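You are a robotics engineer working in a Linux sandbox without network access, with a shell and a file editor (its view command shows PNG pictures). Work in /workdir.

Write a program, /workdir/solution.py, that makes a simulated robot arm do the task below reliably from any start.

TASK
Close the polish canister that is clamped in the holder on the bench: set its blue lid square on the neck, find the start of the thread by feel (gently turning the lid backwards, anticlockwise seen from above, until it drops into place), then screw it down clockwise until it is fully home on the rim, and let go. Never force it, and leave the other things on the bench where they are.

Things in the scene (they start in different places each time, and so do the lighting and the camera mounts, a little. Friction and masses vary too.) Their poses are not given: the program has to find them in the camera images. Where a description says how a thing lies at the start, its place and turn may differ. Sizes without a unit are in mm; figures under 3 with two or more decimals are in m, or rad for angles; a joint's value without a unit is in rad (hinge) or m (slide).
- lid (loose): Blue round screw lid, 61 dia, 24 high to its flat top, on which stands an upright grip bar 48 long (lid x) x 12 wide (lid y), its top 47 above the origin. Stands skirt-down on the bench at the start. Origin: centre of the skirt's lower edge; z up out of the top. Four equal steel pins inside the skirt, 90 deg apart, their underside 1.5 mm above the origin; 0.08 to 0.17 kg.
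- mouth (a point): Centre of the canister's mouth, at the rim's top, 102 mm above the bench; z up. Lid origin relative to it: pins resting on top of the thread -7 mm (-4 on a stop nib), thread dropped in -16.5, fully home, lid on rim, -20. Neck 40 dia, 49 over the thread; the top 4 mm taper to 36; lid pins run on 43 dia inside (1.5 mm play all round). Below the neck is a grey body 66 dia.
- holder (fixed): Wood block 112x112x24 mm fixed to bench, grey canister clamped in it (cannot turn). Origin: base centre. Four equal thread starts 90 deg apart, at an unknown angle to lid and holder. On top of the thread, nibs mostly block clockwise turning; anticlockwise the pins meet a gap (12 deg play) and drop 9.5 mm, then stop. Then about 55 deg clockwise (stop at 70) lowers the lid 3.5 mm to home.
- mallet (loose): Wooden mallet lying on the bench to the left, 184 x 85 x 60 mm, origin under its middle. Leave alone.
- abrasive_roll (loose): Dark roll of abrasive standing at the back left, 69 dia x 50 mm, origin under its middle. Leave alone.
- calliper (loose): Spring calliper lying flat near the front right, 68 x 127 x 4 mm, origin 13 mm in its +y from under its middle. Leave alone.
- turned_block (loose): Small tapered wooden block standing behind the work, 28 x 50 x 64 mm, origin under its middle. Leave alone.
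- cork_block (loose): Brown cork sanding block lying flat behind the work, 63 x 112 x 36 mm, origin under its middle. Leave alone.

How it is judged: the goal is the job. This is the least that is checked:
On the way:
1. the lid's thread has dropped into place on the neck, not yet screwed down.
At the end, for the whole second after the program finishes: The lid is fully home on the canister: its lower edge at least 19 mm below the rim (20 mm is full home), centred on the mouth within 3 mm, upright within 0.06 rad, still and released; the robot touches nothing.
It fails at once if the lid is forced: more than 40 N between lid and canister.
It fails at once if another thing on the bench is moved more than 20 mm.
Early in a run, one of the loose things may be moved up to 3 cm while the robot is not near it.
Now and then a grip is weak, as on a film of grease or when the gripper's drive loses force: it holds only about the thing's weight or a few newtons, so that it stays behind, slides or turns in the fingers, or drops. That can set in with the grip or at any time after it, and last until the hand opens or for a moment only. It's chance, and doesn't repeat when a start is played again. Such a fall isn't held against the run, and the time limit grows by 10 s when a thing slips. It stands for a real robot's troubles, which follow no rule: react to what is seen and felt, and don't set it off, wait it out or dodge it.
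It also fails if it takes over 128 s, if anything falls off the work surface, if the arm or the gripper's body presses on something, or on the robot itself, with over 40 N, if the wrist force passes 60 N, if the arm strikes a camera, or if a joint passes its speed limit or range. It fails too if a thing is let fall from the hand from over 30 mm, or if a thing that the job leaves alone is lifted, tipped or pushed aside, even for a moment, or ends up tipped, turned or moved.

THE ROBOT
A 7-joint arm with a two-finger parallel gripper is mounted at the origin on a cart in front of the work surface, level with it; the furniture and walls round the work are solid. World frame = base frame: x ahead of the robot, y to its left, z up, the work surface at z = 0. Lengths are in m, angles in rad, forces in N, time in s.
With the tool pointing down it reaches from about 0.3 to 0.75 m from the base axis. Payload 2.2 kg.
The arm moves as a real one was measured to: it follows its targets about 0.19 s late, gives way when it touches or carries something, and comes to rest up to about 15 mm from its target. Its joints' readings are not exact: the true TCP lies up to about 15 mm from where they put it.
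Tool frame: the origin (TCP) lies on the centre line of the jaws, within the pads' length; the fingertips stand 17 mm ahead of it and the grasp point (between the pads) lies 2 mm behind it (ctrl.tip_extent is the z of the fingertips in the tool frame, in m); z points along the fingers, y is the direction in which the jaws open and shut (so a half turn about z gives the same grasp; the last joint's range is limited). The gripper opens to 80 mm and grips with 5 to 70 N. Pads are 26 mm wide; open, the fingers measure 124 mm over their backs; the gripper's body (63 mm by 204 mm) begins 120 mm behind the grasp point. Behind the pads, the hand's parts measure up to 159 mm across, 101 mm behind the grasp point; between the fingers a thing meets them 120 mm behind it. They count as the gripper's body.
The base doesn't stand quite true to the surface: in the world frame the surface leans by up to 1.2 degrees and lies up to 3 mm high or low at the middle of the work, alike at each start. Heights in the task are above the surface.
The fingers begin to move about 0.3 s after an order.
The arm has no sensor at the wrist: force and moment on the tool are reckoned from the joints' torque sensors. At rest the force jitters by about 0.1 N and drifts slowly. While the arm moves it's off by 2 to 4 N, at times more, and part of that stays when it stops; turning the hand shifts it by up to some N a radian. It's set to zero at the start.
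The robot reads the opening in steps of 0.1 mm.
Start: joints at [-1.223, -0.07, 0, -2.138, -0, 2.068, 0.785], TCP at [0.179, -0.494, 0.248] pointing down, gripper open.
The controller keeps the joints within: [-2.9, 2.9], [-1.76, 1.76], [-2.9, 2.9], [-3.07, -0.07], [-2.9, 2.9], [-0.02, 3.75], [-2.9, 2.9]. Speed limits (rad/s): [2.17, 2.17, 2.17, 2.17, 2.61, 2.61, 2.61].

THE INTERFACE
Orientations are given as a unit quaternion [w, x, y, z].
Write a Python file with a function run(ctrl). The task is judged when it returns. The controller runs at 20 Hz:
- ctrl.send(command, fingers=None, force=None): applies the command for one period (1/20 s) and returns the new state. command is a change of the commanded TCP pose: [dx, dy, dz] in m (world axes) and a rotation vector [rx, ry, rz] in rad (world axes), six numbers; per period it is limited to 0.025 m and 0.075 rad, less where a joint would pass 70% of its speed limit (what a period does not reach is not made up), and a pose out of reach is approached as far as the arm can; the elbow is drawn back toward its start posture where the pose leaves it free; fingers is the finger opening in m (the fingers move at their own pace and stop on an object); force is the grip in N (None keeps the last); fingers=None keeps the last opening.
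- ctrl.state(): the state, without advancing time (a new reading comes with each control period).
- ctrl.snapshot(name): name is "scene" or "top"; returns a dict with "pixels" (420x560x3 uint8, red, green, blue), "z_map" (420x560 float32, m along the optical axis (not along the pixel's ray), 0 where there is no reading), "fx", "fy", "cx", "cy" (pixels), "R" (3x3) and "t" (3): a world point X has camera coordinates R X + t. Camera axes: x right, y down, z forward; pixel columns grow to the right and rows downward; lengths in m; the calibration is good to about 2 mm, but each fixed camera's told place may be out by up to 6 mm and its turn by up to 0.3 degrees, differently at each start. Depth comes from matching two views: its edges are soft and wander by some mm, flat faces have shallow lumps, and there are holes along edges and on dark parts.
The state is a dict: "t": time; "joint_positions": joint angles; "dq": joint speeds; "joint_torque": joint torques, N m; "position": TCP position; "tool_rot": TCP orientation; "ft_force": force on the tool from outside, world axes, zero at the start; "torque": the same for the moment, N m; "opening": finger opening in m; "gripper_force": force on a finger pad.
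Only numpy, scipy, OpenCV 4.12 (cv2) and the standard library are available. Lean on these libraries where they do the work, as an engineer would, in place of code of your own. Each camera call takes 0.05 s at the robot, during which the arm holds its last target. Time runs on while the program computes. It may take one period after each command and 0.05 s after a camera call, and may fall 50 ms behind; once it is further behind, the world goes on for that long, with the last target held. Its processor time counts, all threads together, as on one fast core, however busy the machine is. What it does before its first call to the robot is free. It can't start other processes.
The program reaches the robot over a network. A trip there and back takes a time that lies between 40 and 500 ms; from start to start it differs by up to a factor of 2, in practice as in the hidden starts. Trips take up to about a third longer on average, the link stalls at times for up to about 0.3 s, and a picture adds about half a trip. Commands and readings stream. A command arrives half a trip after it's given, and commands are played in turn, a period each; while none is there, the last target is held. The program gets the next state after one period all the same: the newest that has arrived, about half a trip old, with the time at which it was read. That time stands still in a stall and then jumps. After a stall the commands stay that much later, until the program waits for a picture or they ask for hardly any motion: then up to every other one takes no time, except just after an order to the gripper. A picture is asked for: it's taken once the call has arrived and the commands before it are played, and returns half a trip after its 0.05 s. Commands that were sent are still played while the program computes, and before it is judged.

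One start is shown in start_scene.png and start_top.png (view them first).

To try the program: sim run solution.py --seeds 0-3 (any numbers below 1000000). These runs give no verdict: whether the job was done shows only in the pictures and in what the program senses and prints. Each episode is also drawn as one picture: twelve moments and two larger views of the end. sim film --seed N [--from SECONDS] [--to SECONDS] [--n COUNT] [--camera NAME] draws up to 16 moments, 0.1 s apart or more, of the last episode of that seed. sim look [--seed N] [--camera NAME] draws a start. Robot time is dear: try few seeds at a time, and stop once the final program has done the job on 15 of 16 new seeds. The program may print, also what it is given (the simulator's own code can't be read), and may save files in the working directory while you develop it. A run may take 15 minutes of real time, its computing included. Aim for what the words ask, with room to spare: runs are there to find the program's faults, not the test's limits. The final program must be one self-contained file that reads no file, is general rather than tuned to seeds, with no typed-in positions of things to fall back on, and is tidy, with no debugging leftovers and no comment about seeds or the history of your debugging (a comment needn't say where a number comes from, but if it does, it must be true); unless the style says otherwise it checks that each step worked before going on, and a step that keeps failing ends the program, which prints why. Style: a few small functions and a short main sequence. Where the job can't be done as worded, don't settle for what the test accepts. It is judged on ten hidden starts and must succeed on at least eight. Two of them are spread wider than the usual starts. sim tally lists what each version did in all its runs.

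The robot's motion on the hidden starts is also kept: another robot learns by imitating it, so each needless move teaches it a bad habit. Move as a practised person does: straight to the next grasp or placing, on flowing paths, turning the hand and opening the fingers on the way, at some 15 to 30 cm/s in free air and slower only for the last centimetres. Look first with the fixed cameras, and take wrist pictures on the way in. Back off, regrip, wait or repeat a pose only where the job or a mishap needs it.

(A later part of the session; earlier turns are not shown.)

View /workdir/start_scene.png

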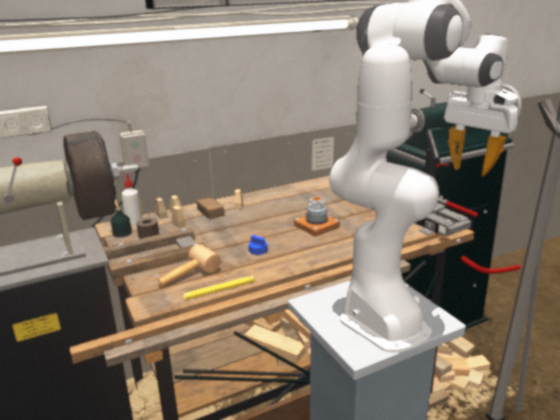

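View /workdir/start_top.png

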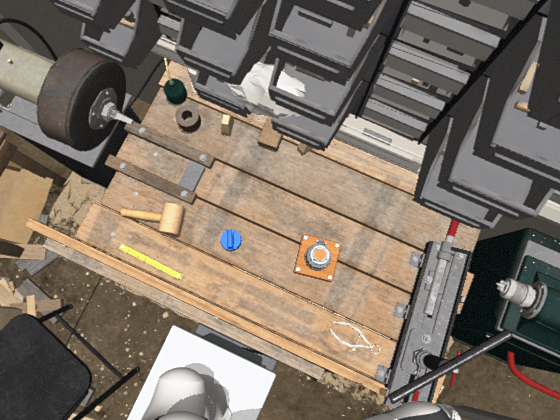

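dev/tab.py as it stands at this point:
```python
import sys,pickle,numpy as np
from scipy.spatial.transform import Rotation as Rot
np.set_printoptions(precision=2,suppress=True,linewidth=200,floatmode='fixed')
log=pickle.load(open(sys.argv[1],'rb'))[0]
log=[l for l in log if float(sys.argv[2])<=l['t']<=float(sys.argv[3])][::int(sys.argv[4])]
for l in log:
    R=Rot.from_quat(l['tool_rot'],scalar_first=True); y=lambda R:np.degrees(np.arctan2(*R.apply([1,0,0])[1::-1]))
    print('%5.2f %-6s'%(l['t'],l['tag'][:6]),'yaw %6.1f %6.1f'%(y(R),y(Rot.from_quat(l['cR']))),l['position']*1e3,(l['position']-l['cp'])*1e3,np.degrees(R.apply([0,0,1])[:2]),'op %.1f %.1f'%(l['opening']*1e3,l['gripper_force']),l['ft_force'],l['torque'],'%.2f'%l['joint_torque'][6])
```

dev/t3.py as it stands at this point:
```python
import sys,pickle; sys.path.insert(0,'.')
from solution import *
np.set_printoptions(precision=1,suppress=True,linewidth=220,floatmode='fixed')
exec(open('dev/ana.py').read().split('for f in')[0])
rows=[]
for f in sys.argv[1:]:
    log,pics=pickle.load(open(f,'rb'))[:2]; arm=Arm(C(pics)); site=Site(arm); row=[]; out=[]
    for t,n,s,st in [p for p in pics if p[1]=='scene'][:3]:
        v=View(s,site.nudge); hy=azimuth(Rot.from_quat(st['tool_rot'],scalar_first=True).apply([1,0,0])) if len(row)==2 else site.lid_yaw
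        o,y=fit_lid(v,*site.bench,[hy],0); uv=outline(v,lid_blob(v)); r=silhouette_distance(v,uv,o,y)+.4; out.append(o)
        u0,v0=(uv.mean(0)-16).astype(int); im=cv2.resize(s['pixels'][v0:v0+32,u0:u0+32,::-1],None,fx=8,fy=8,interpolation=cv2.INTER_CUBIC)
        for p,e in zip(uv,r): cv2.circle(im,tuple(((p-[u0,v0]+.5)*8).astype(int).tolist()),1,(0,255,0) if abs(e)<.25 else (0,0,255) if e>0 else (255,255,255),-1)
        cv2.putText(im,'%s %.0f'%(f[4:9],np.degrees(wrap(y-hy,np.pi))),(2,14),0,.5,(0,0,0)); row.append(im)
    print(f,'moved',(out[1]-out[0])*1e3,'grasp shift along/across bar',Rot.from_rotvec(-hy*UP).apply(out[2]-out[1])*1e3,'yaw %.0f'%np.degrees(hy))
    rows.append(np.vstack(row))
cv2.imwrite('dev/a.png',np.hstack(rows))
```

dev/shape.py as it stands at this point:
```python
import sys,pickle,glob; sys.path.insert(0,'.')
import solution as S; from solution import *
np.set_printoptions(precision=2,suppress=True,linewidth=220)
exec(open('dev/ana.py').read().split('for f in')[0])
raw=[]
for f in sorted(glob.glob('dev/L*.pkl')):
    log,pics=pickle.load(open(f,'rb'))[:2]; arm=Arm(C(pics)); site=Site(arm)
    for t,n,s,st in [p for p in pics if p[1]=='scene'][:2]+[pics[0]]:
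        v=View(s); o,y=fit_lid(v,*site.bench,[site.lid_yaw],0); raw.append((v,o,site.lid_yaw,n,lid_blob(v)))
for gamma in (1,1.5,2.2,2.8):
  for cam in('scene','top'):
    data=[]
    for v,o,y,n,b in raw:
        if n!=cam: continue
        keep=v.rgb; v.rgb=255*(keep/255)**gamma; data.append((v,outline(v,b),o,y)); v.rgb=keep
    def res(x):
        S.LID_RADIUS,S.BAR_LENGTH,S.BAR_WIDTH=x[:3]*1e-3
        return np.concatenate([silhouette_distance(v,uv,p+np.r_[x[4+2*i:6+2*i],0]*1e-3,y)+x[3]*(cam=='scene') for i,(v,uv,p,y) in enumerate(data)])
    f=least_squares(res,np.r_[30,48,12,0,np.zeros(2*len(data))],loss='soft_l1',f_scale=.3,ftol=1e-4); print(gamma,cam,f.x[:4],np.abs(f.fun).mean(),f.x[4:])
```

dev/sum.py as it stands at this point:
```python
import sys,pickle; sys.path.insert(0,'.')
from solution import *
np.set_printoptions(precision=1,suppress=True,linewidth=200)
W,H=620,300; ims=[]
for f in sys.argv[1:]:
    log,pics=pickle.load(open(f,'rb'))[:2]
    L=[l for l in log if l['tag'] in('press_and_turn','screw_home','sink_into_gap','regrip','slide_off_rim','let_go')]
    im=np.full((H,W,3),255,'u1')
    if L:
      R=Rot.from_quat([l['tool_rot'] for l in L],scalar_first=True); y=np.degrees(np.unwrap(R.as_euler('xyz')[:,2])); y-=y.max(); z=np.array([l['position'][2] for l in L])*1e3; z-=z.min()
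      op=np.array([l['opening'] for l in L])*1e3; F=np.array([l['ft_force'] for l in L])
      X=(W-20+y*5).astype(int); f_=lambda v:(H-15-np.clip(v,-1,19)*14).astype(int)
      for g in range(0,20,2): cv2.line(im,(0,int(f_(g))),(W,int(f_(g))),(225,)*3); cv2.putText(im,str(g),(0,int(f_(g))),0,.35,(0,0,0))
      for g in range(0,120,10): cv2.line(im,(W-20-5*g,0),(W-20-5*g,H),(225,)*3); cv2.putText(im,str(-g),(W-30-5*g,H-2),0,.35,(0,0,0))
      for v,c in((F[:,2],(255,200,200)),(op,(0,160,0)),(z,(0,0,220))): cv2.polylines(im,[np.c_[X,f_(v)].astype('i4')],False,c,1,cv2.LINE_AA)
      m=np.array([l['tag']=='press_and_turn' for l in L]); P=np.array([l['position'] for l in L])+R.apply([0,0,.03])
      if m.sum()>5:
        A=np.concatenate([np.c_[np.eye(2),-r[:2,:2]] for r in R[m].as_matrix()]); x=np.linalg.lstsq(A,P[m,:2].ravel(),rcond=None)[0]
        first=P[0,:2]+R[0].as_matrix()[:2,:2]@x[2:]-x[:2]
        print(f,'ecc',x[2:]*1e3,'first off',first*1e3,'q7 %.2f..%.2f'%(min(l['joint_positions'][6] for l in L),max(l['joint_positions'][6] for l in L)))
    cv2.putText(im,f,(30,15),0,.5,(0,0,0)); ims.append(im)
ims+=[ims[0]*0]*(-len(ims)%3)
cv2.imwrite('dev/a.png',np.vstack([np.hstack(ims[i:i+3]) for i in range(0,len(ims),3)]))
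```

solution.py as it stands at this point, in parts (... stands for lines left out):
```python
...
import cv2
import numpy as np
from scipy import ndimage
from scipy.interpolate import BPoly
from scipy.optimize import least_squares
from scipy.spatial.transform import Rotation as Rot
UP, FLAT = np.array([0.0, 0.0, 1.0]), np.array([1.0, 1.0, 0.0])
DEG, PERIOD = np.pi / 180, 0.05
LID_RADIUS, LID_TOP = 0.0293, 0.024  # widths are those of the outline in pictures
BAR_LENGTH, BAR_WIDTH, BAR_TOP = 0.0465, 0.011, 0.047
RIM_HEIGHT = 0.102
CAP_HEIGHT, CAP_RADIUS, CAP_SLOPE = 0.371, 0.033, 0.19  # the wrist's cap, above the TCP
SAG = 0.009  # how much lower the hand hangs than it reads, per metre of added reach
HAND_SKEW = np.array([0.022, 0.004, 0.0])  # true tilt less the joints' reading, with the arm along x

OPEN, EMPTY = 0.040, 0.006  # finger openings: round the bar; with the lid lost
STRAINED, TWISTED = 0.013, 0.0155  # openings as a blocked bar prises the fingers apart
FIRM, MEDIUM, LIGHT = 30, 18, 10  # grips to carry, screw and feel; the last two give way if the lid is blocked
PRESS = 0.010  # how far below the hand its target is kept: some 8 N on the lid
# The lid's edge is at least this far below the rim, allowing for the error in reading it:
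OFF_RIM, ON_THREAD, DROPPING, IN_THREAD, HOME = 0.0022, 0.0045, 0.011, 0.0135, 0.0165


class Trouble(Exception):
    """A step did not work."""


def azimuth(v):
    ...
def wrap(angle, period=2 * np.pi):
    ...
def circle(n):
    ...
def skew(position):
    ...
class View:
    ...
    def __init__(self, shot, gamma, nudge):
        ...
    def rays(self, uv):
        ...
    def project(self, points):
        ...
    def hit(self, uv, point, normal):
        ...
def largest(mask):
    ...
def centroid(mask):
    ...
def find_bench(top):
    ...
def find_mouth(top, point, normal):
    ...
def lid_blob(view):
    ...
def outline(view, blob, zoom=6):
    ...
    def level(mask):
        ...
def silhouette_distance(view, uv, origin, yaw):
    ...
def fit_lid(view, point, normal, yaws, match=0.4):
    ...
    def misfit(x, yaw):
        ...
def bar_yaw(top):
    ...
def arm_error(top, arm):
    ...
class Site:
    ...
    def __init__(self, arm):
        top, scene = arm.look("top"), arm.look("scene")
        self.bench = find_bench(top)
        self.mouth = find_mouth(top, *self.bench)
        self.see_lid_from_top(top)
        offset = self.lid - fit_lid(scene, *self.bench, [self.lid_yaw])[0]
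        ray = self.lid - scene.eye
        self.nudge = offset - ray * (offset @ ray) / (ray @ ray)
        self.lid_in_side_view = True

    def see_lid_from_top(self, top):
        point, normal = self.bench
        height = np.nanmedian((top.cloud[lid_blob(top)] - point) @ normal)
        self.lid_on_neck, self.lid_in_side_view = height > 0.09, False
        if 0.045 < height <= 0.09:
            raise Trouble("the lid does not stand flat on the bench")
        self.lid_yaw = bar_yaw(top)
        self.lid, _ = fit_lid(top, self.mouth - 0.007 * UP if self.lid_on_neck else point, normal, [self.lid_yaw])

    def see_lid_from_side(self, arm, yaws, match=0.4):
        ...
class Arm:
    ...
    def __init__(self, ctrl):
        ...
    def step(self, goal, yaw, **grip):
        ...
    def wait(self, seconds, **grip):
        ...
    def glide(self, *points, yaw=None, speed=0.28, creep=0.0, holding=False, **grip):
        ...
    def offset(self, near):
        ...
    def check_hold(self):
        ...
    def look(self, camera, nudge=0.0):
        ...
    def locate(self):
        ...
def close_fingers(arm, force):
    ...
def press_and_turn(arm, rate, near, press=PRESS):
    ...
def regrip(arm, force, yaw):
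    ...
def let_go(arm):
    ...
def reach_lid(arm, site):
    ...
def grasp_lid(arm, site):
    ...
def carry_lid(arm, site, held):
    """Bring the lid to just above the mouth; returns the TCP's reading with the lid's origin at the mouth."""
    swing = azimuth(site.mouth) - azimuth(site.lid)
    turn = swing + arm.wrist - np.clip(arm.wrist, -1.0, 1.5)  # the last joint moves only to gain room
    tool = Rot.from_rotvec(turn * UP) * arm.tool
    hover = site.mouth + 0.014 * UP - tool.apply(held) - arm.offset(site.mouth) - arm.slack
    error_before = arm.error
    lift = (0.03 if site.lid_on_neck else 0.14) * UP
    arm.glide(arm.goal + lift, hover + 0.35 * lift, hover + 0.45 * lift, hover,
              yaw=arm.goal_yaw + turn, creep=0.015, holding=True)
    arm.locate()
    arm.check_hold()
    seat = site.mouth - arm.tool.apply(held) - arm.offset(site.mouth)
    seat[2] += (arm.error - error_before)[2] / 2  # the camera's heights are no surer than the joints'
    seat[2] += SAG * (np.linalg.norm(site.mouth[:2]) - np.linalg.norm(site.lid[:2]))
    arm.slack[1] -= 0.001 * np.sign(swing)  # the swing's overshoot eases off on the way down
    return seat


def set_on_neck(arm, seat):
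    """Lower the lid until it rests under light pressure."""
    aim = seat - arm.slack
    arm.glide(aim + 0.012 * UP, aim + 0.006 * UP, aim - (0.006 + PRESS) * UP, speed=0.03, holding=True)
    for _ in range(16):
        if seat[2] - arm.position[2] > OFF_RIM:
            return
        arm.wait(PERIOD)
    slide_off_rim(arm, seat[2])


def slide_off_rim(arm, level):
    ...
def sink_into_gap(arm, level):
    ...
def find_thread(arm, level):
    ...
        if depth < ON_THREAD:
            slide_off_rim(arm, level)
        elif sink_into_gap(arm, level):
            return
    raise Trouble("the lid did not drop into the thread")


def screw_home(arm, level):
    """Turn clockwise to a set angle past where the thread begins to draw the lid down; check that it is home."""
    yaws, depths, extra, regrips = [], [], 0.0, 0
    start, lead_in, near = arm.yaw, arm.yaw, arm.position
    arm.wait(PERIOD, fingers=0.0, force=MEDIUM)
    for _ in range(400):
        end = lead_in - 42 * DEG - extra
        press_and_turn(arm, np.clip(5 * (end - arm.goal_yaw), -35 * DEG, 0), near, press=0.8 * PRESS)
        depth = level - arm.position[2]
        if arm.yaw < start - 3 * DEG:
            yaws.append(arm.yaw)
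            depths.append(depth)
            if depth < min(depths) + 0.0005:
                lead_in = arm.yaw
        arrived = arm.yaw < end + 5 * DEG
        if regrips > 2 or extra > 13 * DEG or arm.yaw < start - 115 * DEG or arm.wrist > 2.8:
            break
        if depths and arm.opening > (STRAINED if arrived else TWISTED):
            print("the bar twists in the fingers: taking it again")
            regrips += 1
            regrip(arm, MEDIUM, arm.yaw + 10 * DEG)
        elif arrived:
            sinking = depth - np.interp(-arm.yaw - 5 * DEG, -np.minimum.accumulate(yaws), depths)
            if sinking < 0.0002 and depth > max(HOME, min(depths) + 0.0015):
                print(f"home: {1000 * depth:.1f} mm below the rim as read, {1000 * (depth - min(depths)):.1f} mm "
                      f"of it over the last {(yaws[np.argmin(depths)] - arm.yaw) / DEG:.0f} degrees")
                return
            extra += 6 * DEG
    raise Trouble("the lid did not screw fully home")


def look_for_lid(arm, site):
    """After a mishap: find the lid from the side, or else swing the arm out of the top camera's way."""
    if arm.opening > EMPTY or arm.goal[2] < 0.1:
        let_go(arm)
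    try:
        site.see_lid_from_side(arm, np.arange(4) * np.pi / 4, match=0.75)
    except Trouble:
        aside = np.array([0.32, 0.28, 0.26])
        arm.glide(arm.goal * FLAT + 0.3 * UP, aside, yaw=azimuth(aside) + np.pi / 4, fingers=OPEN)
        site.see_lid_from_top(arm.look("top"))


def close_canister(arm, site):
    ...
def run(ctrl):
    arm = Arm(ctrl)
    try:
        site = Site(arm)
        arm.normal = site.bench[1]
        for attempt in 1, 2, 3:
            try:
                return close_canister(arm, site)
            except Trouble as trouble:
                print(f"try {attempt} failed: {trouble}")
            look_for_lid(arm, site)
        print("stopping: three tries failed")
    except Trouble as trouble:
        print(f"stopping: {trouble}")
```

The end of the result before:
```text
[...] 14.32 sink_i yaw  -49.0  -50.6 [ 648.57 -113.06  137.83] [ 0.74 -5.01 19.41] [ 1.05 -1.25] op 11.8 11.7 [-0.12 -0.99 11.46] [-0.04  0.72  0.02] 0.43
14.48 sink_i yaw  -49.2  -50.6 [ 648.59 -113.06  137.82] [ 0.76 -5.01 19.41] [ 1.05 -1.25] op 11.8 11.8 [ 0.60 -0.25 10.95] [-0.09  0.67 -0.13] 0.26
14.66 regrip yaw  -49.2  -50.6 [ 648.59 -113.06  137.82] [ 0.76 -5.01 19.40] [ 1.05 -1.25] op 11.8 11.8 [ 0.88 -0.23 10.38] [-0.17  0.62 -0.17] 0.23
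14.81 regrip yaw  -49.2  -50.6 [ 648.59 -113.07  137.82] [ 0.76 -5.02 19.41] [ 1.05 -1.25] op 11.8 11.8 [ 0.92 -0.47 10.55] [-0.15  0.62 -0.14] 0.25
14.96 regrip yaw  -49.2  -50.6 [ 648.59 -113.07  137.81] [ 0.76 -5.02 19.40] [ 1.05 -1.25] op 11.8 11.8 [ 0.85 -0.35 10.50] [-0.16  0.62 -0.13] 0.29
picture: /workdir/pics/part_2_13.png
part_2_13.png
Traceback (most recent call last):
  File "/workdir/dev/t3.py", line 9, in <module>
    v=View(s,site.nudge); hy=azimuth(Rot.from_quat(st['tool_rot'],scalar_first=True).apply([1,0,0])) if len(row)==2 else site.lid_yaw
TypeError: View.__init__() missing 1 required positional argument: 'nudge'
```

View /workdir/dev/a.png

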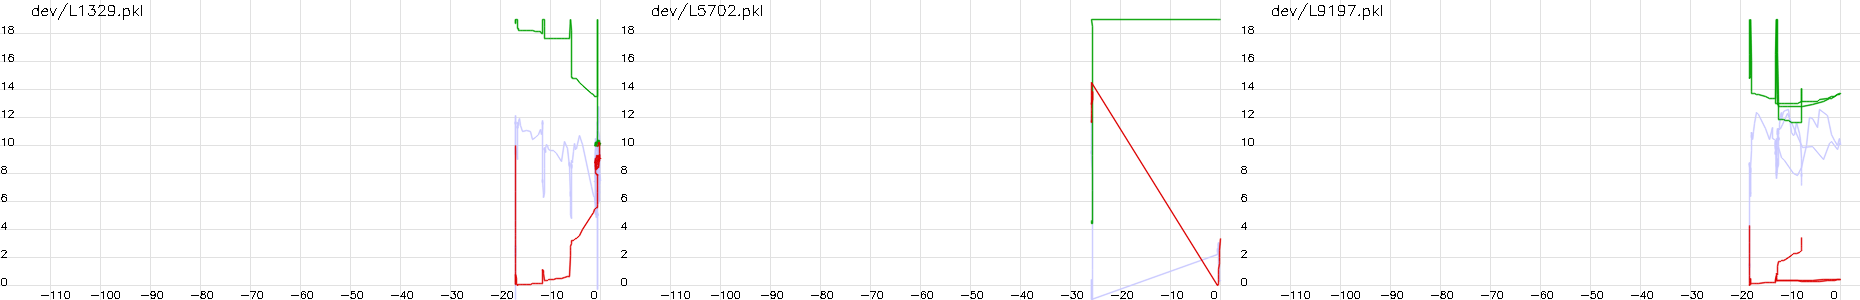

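```bash
cd /workdir; sed -i 's/View(s,site.nudge)/View(s,2.2,site.nudge)/; s/+.4; out/; out/' dev/t3.py; python3 dev/t3.py dev/L9197.pkl dev/L1329.pkl dev/L5702.pkl; python3 - <<'E'
import cv2,numpy as np
im=cv2.imread('/workdir/pics/part_2_13.png'); print(im.shape)
E
```

View /workdir/dev/a.png

View /workdir/pics/part_2_13.png

```text
dev/L9197.pkl moved [ -5.4 -27.5  -0.6] grasp shift along/across bar [ 5.2 -1.2 -0.0] yaw -39
dev/L1329.pkl moved [-13.7   8.9  -0.1] grasp shift along/across bar [-3.6 -1.5  0.0] yaw 129
dev/L5702.pkl moved [-0.2  0.0 -0.0] grasp shift along/across bar [ 4.4 -1.0  0.0] yaw -12
(900, 1200, 3)
```

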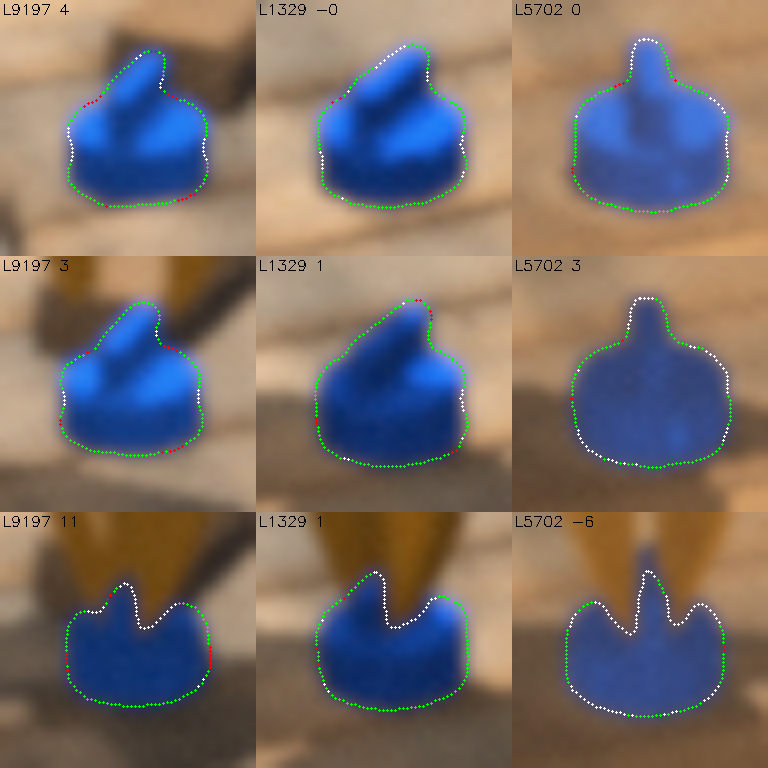

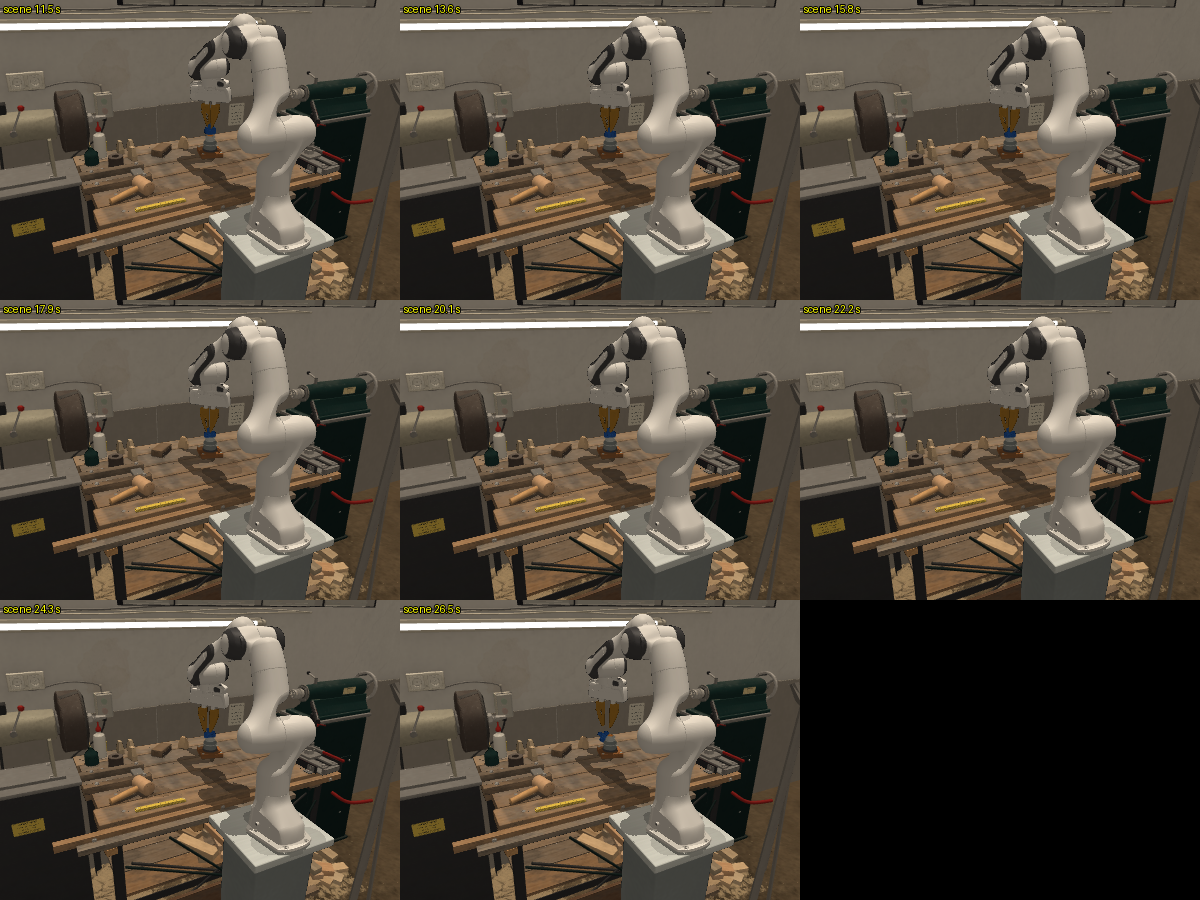

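```bash
cd /workdir; cp solution.py dev/v3.py; python3 - <<'E'
s=open('solution.py').read()
def rep(a,b):
    global s
    assert s.count(a)==1,a
    s=s.replace(a,b)
def block(a,b,new):
    global s
    i=s.index(a); j=s.index(b,i) if b else len(s); s=s[:i]+new+s[j:]
rep("0.0022, 0.0045, 0.011, 0.0135, 0.0165","0.0015, 0.0045, 0.011, 0.0135, 0.0165")
rep("self.see_lid_from_top(top)\n","self.see_lid_from_top(top, match=0.4)\n")
rep("def see_lid_from_top(self, top):","def see_lid_from_top(self, top, match):")
rep('''        if 0.045 < height <= 0.09:
            raise Trouble("the lid does not stand flat on the bench")
''','')
rep("        self.lid, _ = fit_lid(top, self.mouth - 0.007 * UP if self.lid_on_neck else point, normal, [self.lid_yaw])",
"""        if self.lid_on_neck:
            point, match = self.mouth - 0.007 * UP, 0.2
        self.lid, _ = fit_lid(top, point, normal, [self.lid_yaw], match)""")
rep("    arm.slack[1] -= 0.001 * np.sign(swing)  # the swing's overshoot eases off on the way down\n","")
block('def set_on_neck','def screw_home','''def lower_lid(arm, seat):
    """Come straight down on seat, steering out the arm's drift, and press; returns the depth reached."""
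    sent = [arm.goal] * 13  # about as many periods as pass before a command shows in the readings
    while arm.goal[2] > seat[2] - 0.006 - PRESS:
        arm.check_hold()
        if arm.position[2] > seat[2] + 0.002:
            arm.slack += 0.2 * ((arm.position - sent[-13]) * FLAT - arm.slack)
        speed = 0.008 if seat[2] - 0.004 < arm.goal[2] < seat[2] + 0.009 else 0.025
        sent.append(arm.goal + 0.3 * (seat - arm.slack - arm.goal) * FLAT - speed * PERIOD * UP)
        arm.step(sent[-1], arm.goal_yaw)
    for _ in range(16):
        if seat[2] - arm.position[2] > ON_THREAD:
            break
        arm.wait(PERIOD)
    return seat[2] - arm.position[2]


def sink_into_gap(arm, level):
    """Stop turning, ease off the gap's wall if the lid has met it, and follow the lid down; says if it went."""
    yaw = arm.yaw - (6 * DEG if arm.opening > STRAINED else 0)
    arm.glide(arm.goal * FLAT + (level - HOME - PRESS) * UP, yaw=yaw)
    for _ in range(30):
        if level - arm.position[2] > IN_THREAD:
            return True
        arm.wait(PERIOD)
    return False


def find_thread(arm, level):
    """Turn anticlockwise with a light grip, a good quarter turn at most; says whether the lid dropped."""
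    start, near, grip = arm.yaw, arm.position, None
    for _ in range(300):
        depth = level - arm.position[2]
        if grip != LIGHT and (grip is None or depth > ON_THREAD):  # off the neck, a light grip would let it tilt
            grip = LIGHT if depth > ON_THREAD else MEDIUM
            arm.wait(PERIOD, fingers=0.0, force=grip)
        if arm.opening > STRAINED and arm.state["gripper_force"] < 0.7 * LIGHT:
            print("the grip has gone weak: taking it again")
            regrip(arm, grip, arm.yaw - 5 * DEG)
        elif depth > DROPPING or arm.opening > STRAINED:
            return sink_into_gap(arm, level)
        elif arm.yaw > start + 105 * DEG or arm.wrist < -2.7:
            break
        press_and_turn(arm, 20 * DEG, near)
    return False


def start_thread(arm, seat):
    """Set the lid on the neck and find the thread; if it stands on the rim, lift it and try just beside."""
    yaw = arm.goal_yaw
    for k, offset in enumerate([(0, 0), *0.0055 * circle(6)[[3, 0, 4, 1, 5, 2]]]):
        spot = seat + [*offset, 0]
        if k:
            print("the lid is not on the neck: trying beside")
            above = spot - arm.slack + 0.011 * UP
            arm.glide(arm.goal * FLAT + above[2] * UP, above, speed=0.06, holding=True, fingers=0.0, force=FIRM)
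            arm.glide(above, yaw=yaw + k % 2 * 15 * DEG)  # in case it stood on a nib
            arm.wait(0.5)
        depth = lower_lid(arm, spot)
        if depth < -0.004:
            raise Trouble("the lid has slid in the fingers")
        if depth > OFF_RIM and find_thread(arm, seat[2]):
            return
    raise Trouble("the lid does not go into the thread")


''')
block('def look_for_lid',None,'''def put_down(arm, site):
    """Stand the lid on the bench where it first was, to take it afresh."""
    spot = site.free_spot + arm.grip_height * UP - arm.offset(site.free_spot)
    high = site.mouth[2] + 0.11
    yaw = azimuth(spot) + np.pi / 4 - 0.25
    arm.glide(arm.goal + 0.04 * UP, speed=0.08, holding=True, fingers=0.0, force=FIRM)
    arm.glide(arm.goal * FLAT + high * UP, spot * FLAT + high * UP, spot + 0.08 * UP, spot - 0.003 * UP,
              yaw=yaw, creep=0.03, holding=True)
    arm.wait(0.6)


def recover(arm, site):
    """Free the hand safely, then find the lid: from the side, or else with the arm out of the top camera's way."""
    depth = site.mouth[2] + arm.grip_height - arm.position[2] - arm.error[2]
    if EMPTY < arm.opening < OPEN / 2 and depth < IN_THREAD:
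        with contextlib.suppress(Trouble):
            put_down(arm, site)
    if arm.opening > EMPTY or arm.goal[2] < 0.1:
        let_go(arm)
    try:
        site.see_lid_from_side(arm, np.arange(4) * np.pi / 4, match=0.75)
    except Trouble:
        aside = np.array([0.32, 0.28, 0.26])
        arm.glide(arm.goal * FLAT + 0.3 * UP, aside, yaw=azimuth(aside) + np.pi / 4, fingers=OPEN)
        site.see_lid_from_top(arm.look("top"), match=0.8)


def close_canister(arm, site):
    reach_lid(arm, site)
    held = grasp_lid(arm, site)
    if site.lid_on_neck and np.linalg.norm((site.lid - site.mouth)[:2]) < 0.003:
        seat = site.mouth + arm.grip_height * UP - arm.error
        if not find_thread(arm, seat[2]):
            raise Trouble("the lid does not go into the thread")
    else:
        seat = carry_lid(arm, site, held)
        start_thread(arm, seat)
    screw_home(arm, seat[2])
    let_go(arm)


def run(ctrl):
    arm = Arm(ctrl)
    try:
        site = Site(arm)
        arm.normal = site.bench[1]
        for attempt in 1, 2, 3:
            try:
                return close_canister(arm, site)
            except Trouble as trouble:
                print(f"try {attempt} failed: {trouble}")
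            recover(arm, site)
        print("stopping: three tries failed")
    except Trouble as trouble:
        print(f"stopping: {trouble}")
''')
rep("import cv2\n","import contextlib\n\nimport cv2\n")
rep("        self.lid_in_side_view = True\n","        self.lid_in_side_view, self.free_spot = True, self.lid\n")
rep("    depth = site.mouth[2] + arm.grip_height - arm.position[2] - arm.error[2]\n    if EMPTY < arm.opening < OPEN / 2 and depth < IN_THREAD:",
    "    if EMPTY < arm.opening < OPEN / 2 and site.mouth[2] + arm.grip_height - (arm.position + arm.error)[2] < IN_THREAD:")
rep("    seat[2] += SAG * (np","    seat[2] += 0.0005 + SAG * (np") if 0 else None
open('solution.py','w').write(s)
E
python3 - <<'E'
import sys,pickle,glob; sys.path.insert(0,'/workdir')
from solution import *
def m(v,site):
    for q in np.arange(.95,.1,-.05):
        try: site.see_lid_from_top(v,q); return round(q,2)
        except Trouble: pass
exec(open('dev/ana.py').read().split('for f in')[0])
for f in glob.glob('dev/L*.pkl')+glob.glob('dev/old/L*.pkl'):
    log,pics=pickle.load(open(f,'rb')); site=Site(Arm(C(pics)))
    print(f,[m(View(s,1,0),site) for t,n,s,st in pics if n=='top' and t in('run','look_for_lid')],site.lid.round(2),site.mouth.round(2))
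E
sed -i "s/'slide_off_rim'/'find_thread'/" dev/sum.py
mk(){ (cat solution.py dev/rec.py; echo "MODE='$2';N=$3;OFF=np.array($4)*1e-3;WHERE='$5'"; cat dev/inj.py) > dev/$1.py; }
mv dev/L*.pkl dev/old
mk x1 none 0 [0,0,0]; mk x3 none 0 [7,-6,0]
sim run dev/x1.py --seeds 13;  sim run dev/x1.py --seeds 5;  sim run dev/x3.py --seeds 12; python3 dev/ana.py dev/L*.pkl; python3 dev/sum.py dev/L*.pkl
```

View /workdir/dev/a.png

```text
dev/L5702.pkl [np.float64(0.95), np.float64(0.5), np.float64(0.85), np.float64(0.65)] [ 0.5 -0.1 -0.0] [ 0.6 -0.3  0.1]
dev/L1329.pkl [np.float64(0.9), np.float64(0.95)] [ 0.5 -0.2  0.1] [ 0.5 -0.2  0.1]
dev/L9197.pkl [np.float64(0.9), np.float64(0.35)] [ 0.7 -0.0  0.0] [ 0.6 -0.1  0.1]
dev/old/L5702.pkl [np.float64(0.95), np.float64(0.65), np.float64(0.65), np.float64(0.6)] [ 0.4 -0.4 -0.0] [ 0.6 -0.3  0.1]
dev/old/L1329.pkl [np.float64(0.9)] [0.6 0.2 0.0] [ 0.5 -0.2  0.1]
dev/old/L3751.pkl [np.float64(0.9)] [ 0.5  0.2 -0.0] [ 0.7 -0.2  0.1]
dev/old/L8972.pkl [np.float64(0.85)] [ 0.5  0.2 -0.0] [ 0.5 -0.2  0.1]
dev/old/L7537.pkl [np.float64(0.95)] [ 0.5  0.1 -0.0] [ 0.6 -0.1  0.1]
dev/old/L2198.pkl [np.float64(0.95)] [0.5 0.2 0.0] [ 0.5 -0.1  0.1]
dev/old/L1200.pkl [np.float64(0.95)] [0.5 0.2 0.0] [ 0.5 -0.2  0.1]
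dev/old/L5291.pkl [np.float64(0.95)] [ 0.4  0.2 -0.0] [ 0.6 -0.0  0.1]
dev/old/L2677.pkl [np.float64(0.9)] [0.6 0.1 0.0] [ 0.5 -0.1  0.1]
dev/old/L6476.pkl [np.float64(0.95)] [0.5 0.1 0.0] [ 0.4 -0.1  0.1]
dev/old/L4825.pkl [np.float64(0.85)] [0.6 0.1 0.0] [ 0.5 -0.1  0.1]
seed 13: ran (79.58 s, 0.07 s of it while the program computed)
  peaks (forces smoothed over 0.04 s; joint_speed as a share of its limit): {'wrist_N': 10.94, 'joint_speed': 0.46}
  printed:
    the grip is not firm: taking it again
    the lid is not on the neck: trying beside
    the lid is not on the neck: trying beside
    the lid is not on the neck: trying beside
    the lid is not on the neck: trying beside
    the lid is not on the neck: trying beside
    home: 18.9 mm below the rim as read, 2.4 mm of it over the last 46 degrees
    dev/L9197.pkl
seed 13 drawn, picture: /workdir/pics/film_25_13.png
1 run
seed 5: ran (34.7 s, 0.07 s of it while the program computed)
  peaks (forces smoothed over 0.04 s; joint_speed as a share of its limit): {'wrist_N': 8.09, 'joint_speed': 0.44}
  printed:
    the lid is not on the neck: trying beside
    home: 19.7 mm below the rim as read, 2.6 mm of it over the last 44 degrees
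    dev/L3751.pkl
seed 5 drawn, picture: /workdir/pics/film_26_5.png
1 run
seed 12: ran (27.08 s, 0.12 s of it while the program computed)
  peaks (forces smoothed over 0.04 s; joint_speed as a share of its limit): {'wrist_N': 10.91, 'joint_speed': 0.31}
  printed:
    the lid is not on the neck: trying beside
    home: 18.9 mm below the rim as read, 3.8 mm of it over the last 54 degrees
    dev/L1329.pkl
seed 12 drawn, picture: /workdir/pics/film_27_12.png
1 run
dev/L1329.pkl r 0.57>0.48 True perc [-1.6 -1.1] nocap [-1.5  2.4] cyl [-3.2  1.1] hover [10.2 -1.6] 11.2 ctrl [ 9.0 -2.6] slack [-1.9 -2.3] ecc 3.3 tilt [-2.0 -2.1] home 20.4 18.7 heldz 40.4
dev/L3751.pkl r 0.50>0.71 False perc [1.4 1.9] nocap [1.4 1.9] cyl [1.3 1.3] hover [-1.4 -0.7] 10.5 ctrl [-2.4  2.4] slack [-9.7  2.1] ecc 1.1 tilt [-4.6 -0.7] home 17.8 17.8 heldz 41.0
dev/L9197.pkl r 0.68>0.65 False perc [-0.3  4.8] nocap [-0.3  4.8] cyl [-1.2  5.2] hover [ 3.3 -4.2] 13.2 ctrl [0.6 1.0] slack [-2.4 -1.5] ecc -0.4 tilt [-0.2 -1.2] home 19.1 19.1 heldz 42.5
dev/L1329.pkl ecc [3.5 5.3] first off [ 0.6 -4.9] q7 -2.17..-0.86
dev/L3751.pkl ecc [5.9 0.2] first off [3.7 0.9] q7 -2.71..-0.50
dev/L9197.pkl ecc [-0.9 -1.1] first off [1.9 1.7] q7 -0.68..1.42
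```

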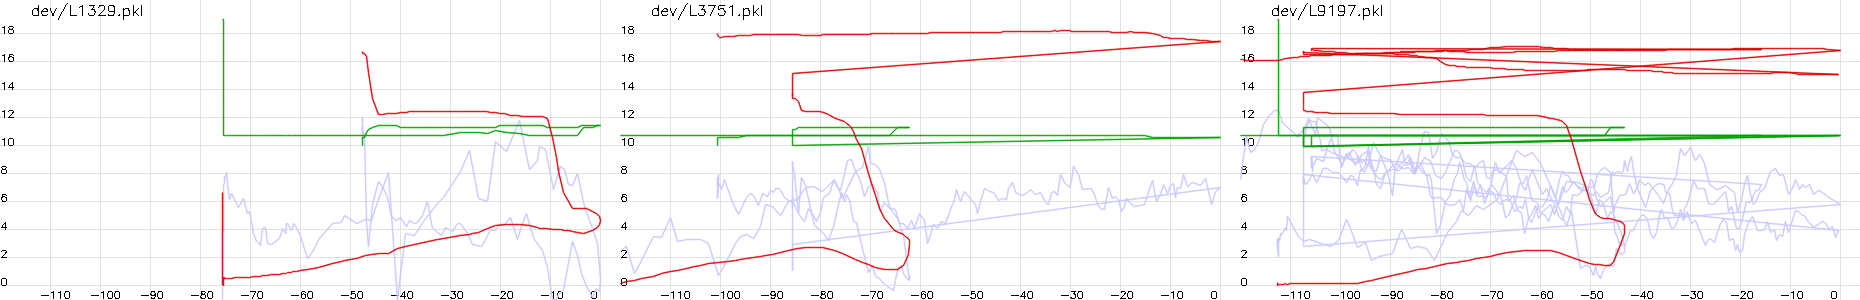

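```bash
cd /workdir; python3 dev/tab.py dev/L3751.pkl 11 15.5 3 | cut -c1-118; python3 dev/tab.py dev/L9197.pkl 12 18 3 | cut -c1-118
```

```text
11.49 lower_ yaw   84.8   84.3 [ 687.58 -215.95  153.16] [-6.21 -0.22 -2.29] [ 0.06 -0.33] op 10.0 30.1 [ 2.01 -5.87 -
11.63 lower_ yaw   84.8   84.3 [ 687.60 -215.88  153.15] [-6.88 -0.29  0.60] [ 0.07 -0.31] op 10.0 30.1 [ 2.14 -5.47 -
11.77 lower_ yaw   84.9   84.3 [ 687.66 -215.69  153.15] [-7.06 -0.13  1.79] [ 0.07 -0.30] op 10.0 30.1 [ 1.27 -5.79 -
11.94 lower_ yaw   84.9   84.3 [ 687.68 -215.63  153.14] [-7.10 -0.02  2.98] [ 0.07 -0.30] op 10.0 30.1 [ 1.21 -5.87 -
12.09 lower_ yaw   84.9   84.3 [ 687.65 -214.89  152.15] [-7.13  0.81  3.20] [ 0.03 -0.19] op 10.0 30.1 [ 1.72 -5.93 -
12.23 lower_ yaw   84.9   84.3 [ 687.42 -213.96  149.94] [-7.56  2.03  2.19] [-0.10  0.01] op 10.0 30.1 [ 2.64 -5.44 -
12.38 lower_ yaw   84.9   84.3 [ 687.33 -213.36  148.23] [-8.07  3.11  1.68] [-0.17  0.19] op 10.0 30.1 [ 1.08 -5.96 -
12.54 lower_ yaw   84.9   84.3 [ 687.28 -212.92  147.01] [-8.55  4.09  1.65] [-0.19  0.38] op 10.0 30.1 [ 0.83 -6.29 -
12.69 lower_ yaw   84.9   84.3 [ 687.49 -212.65  146.09] [-8.65  4.83  1.94] [-0.16  0.52] op 10.0 30.1 [ 0.76 -7.00  
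12.84 lower_ yaw   84.9   84.3 [ 687.88 -212.90  145.21] [-8.37  4.76  2.26] [-0.08  0.62] op 10.0 30.1 [-0.57 -6.02  
12.98 lower_ yaw   84.8   84.3 [ 688.32 -213.28  144.82] [-7.97  4.45  3.06] [-0.02  0.69] op 10.0 30.1 [ 0.39 -5.45  
13.12 lower_ yaw   84.8   84.3 [ 688.75 -213.41  144.73] [-7.55  4.34  4.18] [0.02 0.73] op 10.0 30.2 [-0.24 -5.83  1.
13.24 lower_ yaw   84.8   84.3 [ 689.05 -213.55  144.67] [-7.26  4.21  7.86] [0.04 0.73] op 10.0 30.2 [-0.07 -5.87  1.
13.44 lower_ yaw   84.8   84.3 [ 689.28 -213.66  144.58] [-7.03  4.10 11.52] [0.05 0.74] op 10.0 30.2 [-0.13 -6.22  1.
13.52 lower_ yaw   84.8   84.3 [ 689.34 -213.69  144.52] [-6.97  4.07 15.22] [0.06 0.74] op 10.0 30.2 [-0.31 -5.93  1.
13.74 lower_ yaw   84.8   84.3 [ 689.73 -213.76  144.26] [-6.57  4.00 16.20] [0.12 0.72] op 10.0 30.3 [-0.51 -6.24  2.
13.88 lower_ yaw   84.8   84.3 [ 690.19 -213.86  143.94] [-6.12  3.90 15.88] [0.20 0.69] op 10.0 30.5 [-0.13 -5.69  4.
14.03 lower_ yaw   84.8   84.3 [ 690.71 -213.96  143.57] [-5.59  3.80 15.51] [0.28 0.67] op 10.0 30.6 [-0.68 -5.51  7.
14.18 lower_ yaw   84.8   84.3 [ 691.26 -214.04  143.11] [-5.05  3.72 15.06] [0.36 0.64] op 10.0 30.8 [-1.10 -4.82  8.
14.32 lower_ yaw   84.8   84.3 [ 692.41 -214.68  142.70] [-3.90  3.09 14.65] [0.57 0.55] op 10.0 31.0 [ 0.36 -4.93  7.
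14.47 find_t yaw   84.7   84.3 [ 692.54 -214.87  142.72] [-3.77  2.90 14.67] [0.60 0.55] op 10.0 31.0 [-0.16 -4.85  7.
14.64 press_ yaw   84.7   87.3 [ 692.55 -214.88  142.70] [-4.17  2.52 13.38] [0.60 0.55] op 10.0 31.0 [-0.23 -4.68  7.
14.79 press_ yaw   84.7   90.3 [ 692.56 -214.88  142.69] [-4.47  2.26 12.45] [0.60 0.54] op 10.0 31.0 [-0.47 -4.82  7.
14.94 press_ yaw   84.7   93.3 [ 692.99 -214.94  142.54] [-4.27  2.01 11.64] [0.67 0.52] op 10.6 19.4 [-0.74 -5.29  7.
15.09 press_ yaw   84.9   96.3 [ 693.06 -214.84  142.50] [-4.49  1.98 11.17] [0.65 0.45] op 10.6 19.4 [-1.29 -5.09  7.
15.23 press_ yaw   86.1   97.5 [ 693.16 -214.57  142.51] [-4.61  2.11 10.86] [0.58 0.24] op 10.6 19.3 [-2.71 -5.11  7.
15.34 press_ yaw   87.9   98.5 [ 693.28 -214.39  142.56] [-4.68  2.13 10.67] [0.57 0.18] op 10.6 19.3 [-0.05 -4.77  5.
12.00 carry_ yaw  -43.9  -46.0 [670.09  14.43 172.33] [ 20.11 125.46  -8.07] [ 2.17 -1.55] op 9.9 29.9 [ 1.84  0.30 -1
12.12 carry_ yaw  -44.4  -46.1 [667.20 -11.29 179.84] [ 17.28 100.77  10.95] [ 1.99 -1.58] op 9.9 29.9 [ 1.49  2.19 -1
12.31 carry_ yaw  -45.4  -46.1 [661.63 -57.58 188.98] [11.71 54.55 24.74] [ 1.72 -1.70] op 9.9 29.9 [1.32 3.33 0.19] [
12.45 carry_ yaw  -46.2  -46.1 [656.46 -95.82 190.81] [ 6.54 16.32 30.23] [ 1.60 -1.71] op 9.9 29.9 [ 0.27  1.54 -0.74
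12.59 carry_ yaw  -46.9  -46.1 [ 648.77 -118.79  183.07] [-1.15 -6.65 23.98] [ 0.84 -1.46] op 9.9 29.9 [ 3.63 -1.38  1
13.35 lower_ yaw  -46.5  -46.1 [ 647.14 -115.95  158.14] [-2.24 -4.91  0.43] [ 0.16 -1.19] op 9.9 29.9 [ 1.14 -0.96  4
13.51 lower_ yaw  -46.5  -46.1 [ 647.17 -115.91  158.15] [-1.36 -6.55  4.19] [ 0.16 -1.19] op 9.9 29.9 [ 1.02 -0.91  4
13.51 lower_ yaw  -46.5  -46.1 [ 647.17 -115.91  158.15] [-1.05 -7.10  6.24] [ 0.16 -1.19] op 9.9 29.9 [ 1.02 -0.91  4
13.79 lower_ yaw  -46.5  -46.1 [ 647.20 -115.72  157.94] [-0.91 -7.09  7.23] [ 0.18 -1.19] op 9.9 29.9 [ 1.32 -0.51  3
13.96 lower_ yaw  -46.4  -46.1 [ 646.91 -114.91  157.03] [-1.16 -6.22  7.52] [ 0.17 -1.16] op 9.9 29.9 [ 0.74 -0.90  3
14.11 lower_ yaw  -46.4  -46.1 [ 646.72 -114.15  155.82] [-1.21 -5.58  7.50] [ 0.20 -1.14] op 9.9 29.9 [ 1.62 -1.10  2
14.22 lower_ yaw  -46.3  -46.1 [ 646.16 -113.03  153.67] [-1.51 -4.77  6.56] [ 0.21 -1.11] op 9.9 29.9 [ 1.67 -1.97  2
14.39 lower_ yaw  -46.2  -46.1 [ 645.54 -111.87  151.06] [-2.01 -3.66  5.15] [ 0.18 -1.07] op 9.9 29.9 [ 3.25 -0.13  0
14.53 lower_ yaw  -46.2  -46.1 [ 645.40 -111.42  149.90] [-2.23 -2.92  5.19] [ 0.19 -1.05] op 9.9 29.9 [ 3.86  0.38 -0
14.71 lower_ yaw  -46.2  -46.1 [ 645.36 -111.09  148.79] [-2.38 -2.19  5.28] [ 0.21 -1.05] op 9.9 29.9 [ 4.27 -0.83 -2
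14.86 lower_ yaw  -46.1  -46.1 [ 645.24 -110.64  147.64] [-2.55 -1.39  5.33] [ 0.21 -1.03] op 9.9 29.9 [ 3.24 -1.16  0
15.01 lower_ yaw  -46.1  -46.1 [ 645.07 -110.23  146.40] [-2.71 -0.67  5.29] [ 0.22 -1.00] op 9.9 29.9 [ 1.91 -0.73 -0
15.13 lower_ yaw  -46.1  -46.1 [ 644.97 -110.15  145.40] [-2.80 -0.45  6.33] [ 0.22 -0.97] op 9.9 29.9 [2.18 0.55 0.16
15.28 lower_ yaw  -46.1  -46.1 [ 644.97 -110.34  144.29] [-2.79 -0.58  8.98] [ 0.23 -0.94] op 9.9 29.9 [2.78 1.95 0.42
15.42 lower_ yaw  -46.1  -46.1 [ 645.10 -110.51  143.78] [-2.66 -0.74 12.22] [ 0.25 -0.91] op 9.9 29.9 [2.28 1.63 1.63
15.54 lower_ yaw  -46.2  -46.1 [ 645.18 -110.60  143.77] [-2.58 -0.82 15.96] [ 0.27 -0.88] op 9.9 29.9 [1.89 1.54 1.73
15.75 lower_ yaw  -46.2  -46.1 [ 645.26 -110.64  143.58] [-2.50 -0.86 15.76] [ 0.31 -0.84] op 9.9 29.9 [1.78 1.62 2.40
15.90 lower_ yaw  -46.2  -46.1 [ 645.35 -110.51  143.21] [-2.41 -0.73 15.40] [ 0.37 -0.82] op 9.9 30.0 [1.37 2.04 5.47
16.07 lower_ yaw  -46.2  -46.1 [ 645.67 -110.42  142.74] [-2.09 -0.64 14.93] [ 0.47 -0.81] op 9.9 30.1 [1.01 1.22 6.20
16.21 lower_ yaw  -46.2  -46.1 [ 645.98 -110.31  142.19] [-1.78 -0.53 14.38] [ 0.59 -0.80] op 10.0 30.2 [0.57 1.04 8.4
16.37 lower_ yaw  -46.2  -46.1 [ 646.08 -110.22  142.04] [-1.69 -0.44 14.23] [ 0.62 -0.79] op 10.0 30.2 [-0.10  0.88  
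16.50 press_ yaw  -46.2  -45.1 [ 646.08 -110.23  142.04] [-1.56 -0.70 13.80] [ 0.63 -0.77] op 10.0 30.2 [0.10 1.02 8.7
16.61 press_ yaw  -46.2  -42.1 [ 646.08 -110.24  142.03] [-1.27 -1.29 12.77] [ 0.63 -0.76] op 10.0 30.2 [0.13 0.97 8.7
16.71 press_ yaw  -46.2  -39.1 [ 646.08 -110.23  142.03] [-1.06 -1.72 12.01] [ 0.63 -0.74] op 10.0 30.2 [0.36 1.00 8.7
16.93 press_ yaw  -46.2  -36.1 [ 646.26 -110.01  141.86] [-0.76 -1.83 11.31] [ 0.68 -0.70] op 10.7 19.0 [0.70 0.87 8.2
17.11 press_ yaw  -45.1  -33.7 [ 646.25 -109.74  141.79] [-0.69 -1.88 10.90] [ 0.69 -0.60] op 10.7 19.0 [ 1.44 -0.08  
17.25 press_ yaw  -42.9  -31.7 [ 646.27 -109.58  141.76] [-0.62 -2.00 10.63] [ 0.71 -0.46] op 10.7 19.1 [-1.04  1.33  
17.39 press_ yaw  -40.5  -29.4 [ 646.30 -109.39  141.73] [-0.57 -2.07 10.44] [ 0.73 -0.35] op 10.7 19.1 [-1.21  0.75 1
17.56 press_ yaw  -37.3  -26.5 [ 646.36 -109.13  141.77] [-0.50 -2.05 10.36] [ 0.74 -0.32] op 10.7 19.1 [-1.62 -0.91 1
17.65 press_ yaw  -35.9  -23.9 [ 646.40 -109.00  141.85] [-0.46 -2.16 10.32] [ 0.75 -0.31] op 10.7 19.1 [-1.67 -1.46 1
17.86 press_ yaw  -32.9  -21.9 [ 646.51 -108.63  142.00] [-0.38 -2.03 10.37] [ 0.76 -0.32] op 10.7 19.1 [-2.85 -1.14 1
17.98 press_ yaw  -30.9  -19.4 [ 646.56 -108.45  142.06] [-0.37 -2.11 10.33] [ 0.76 -0.33] op 10.7 19.1 [-2.85 -1.30 1
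```

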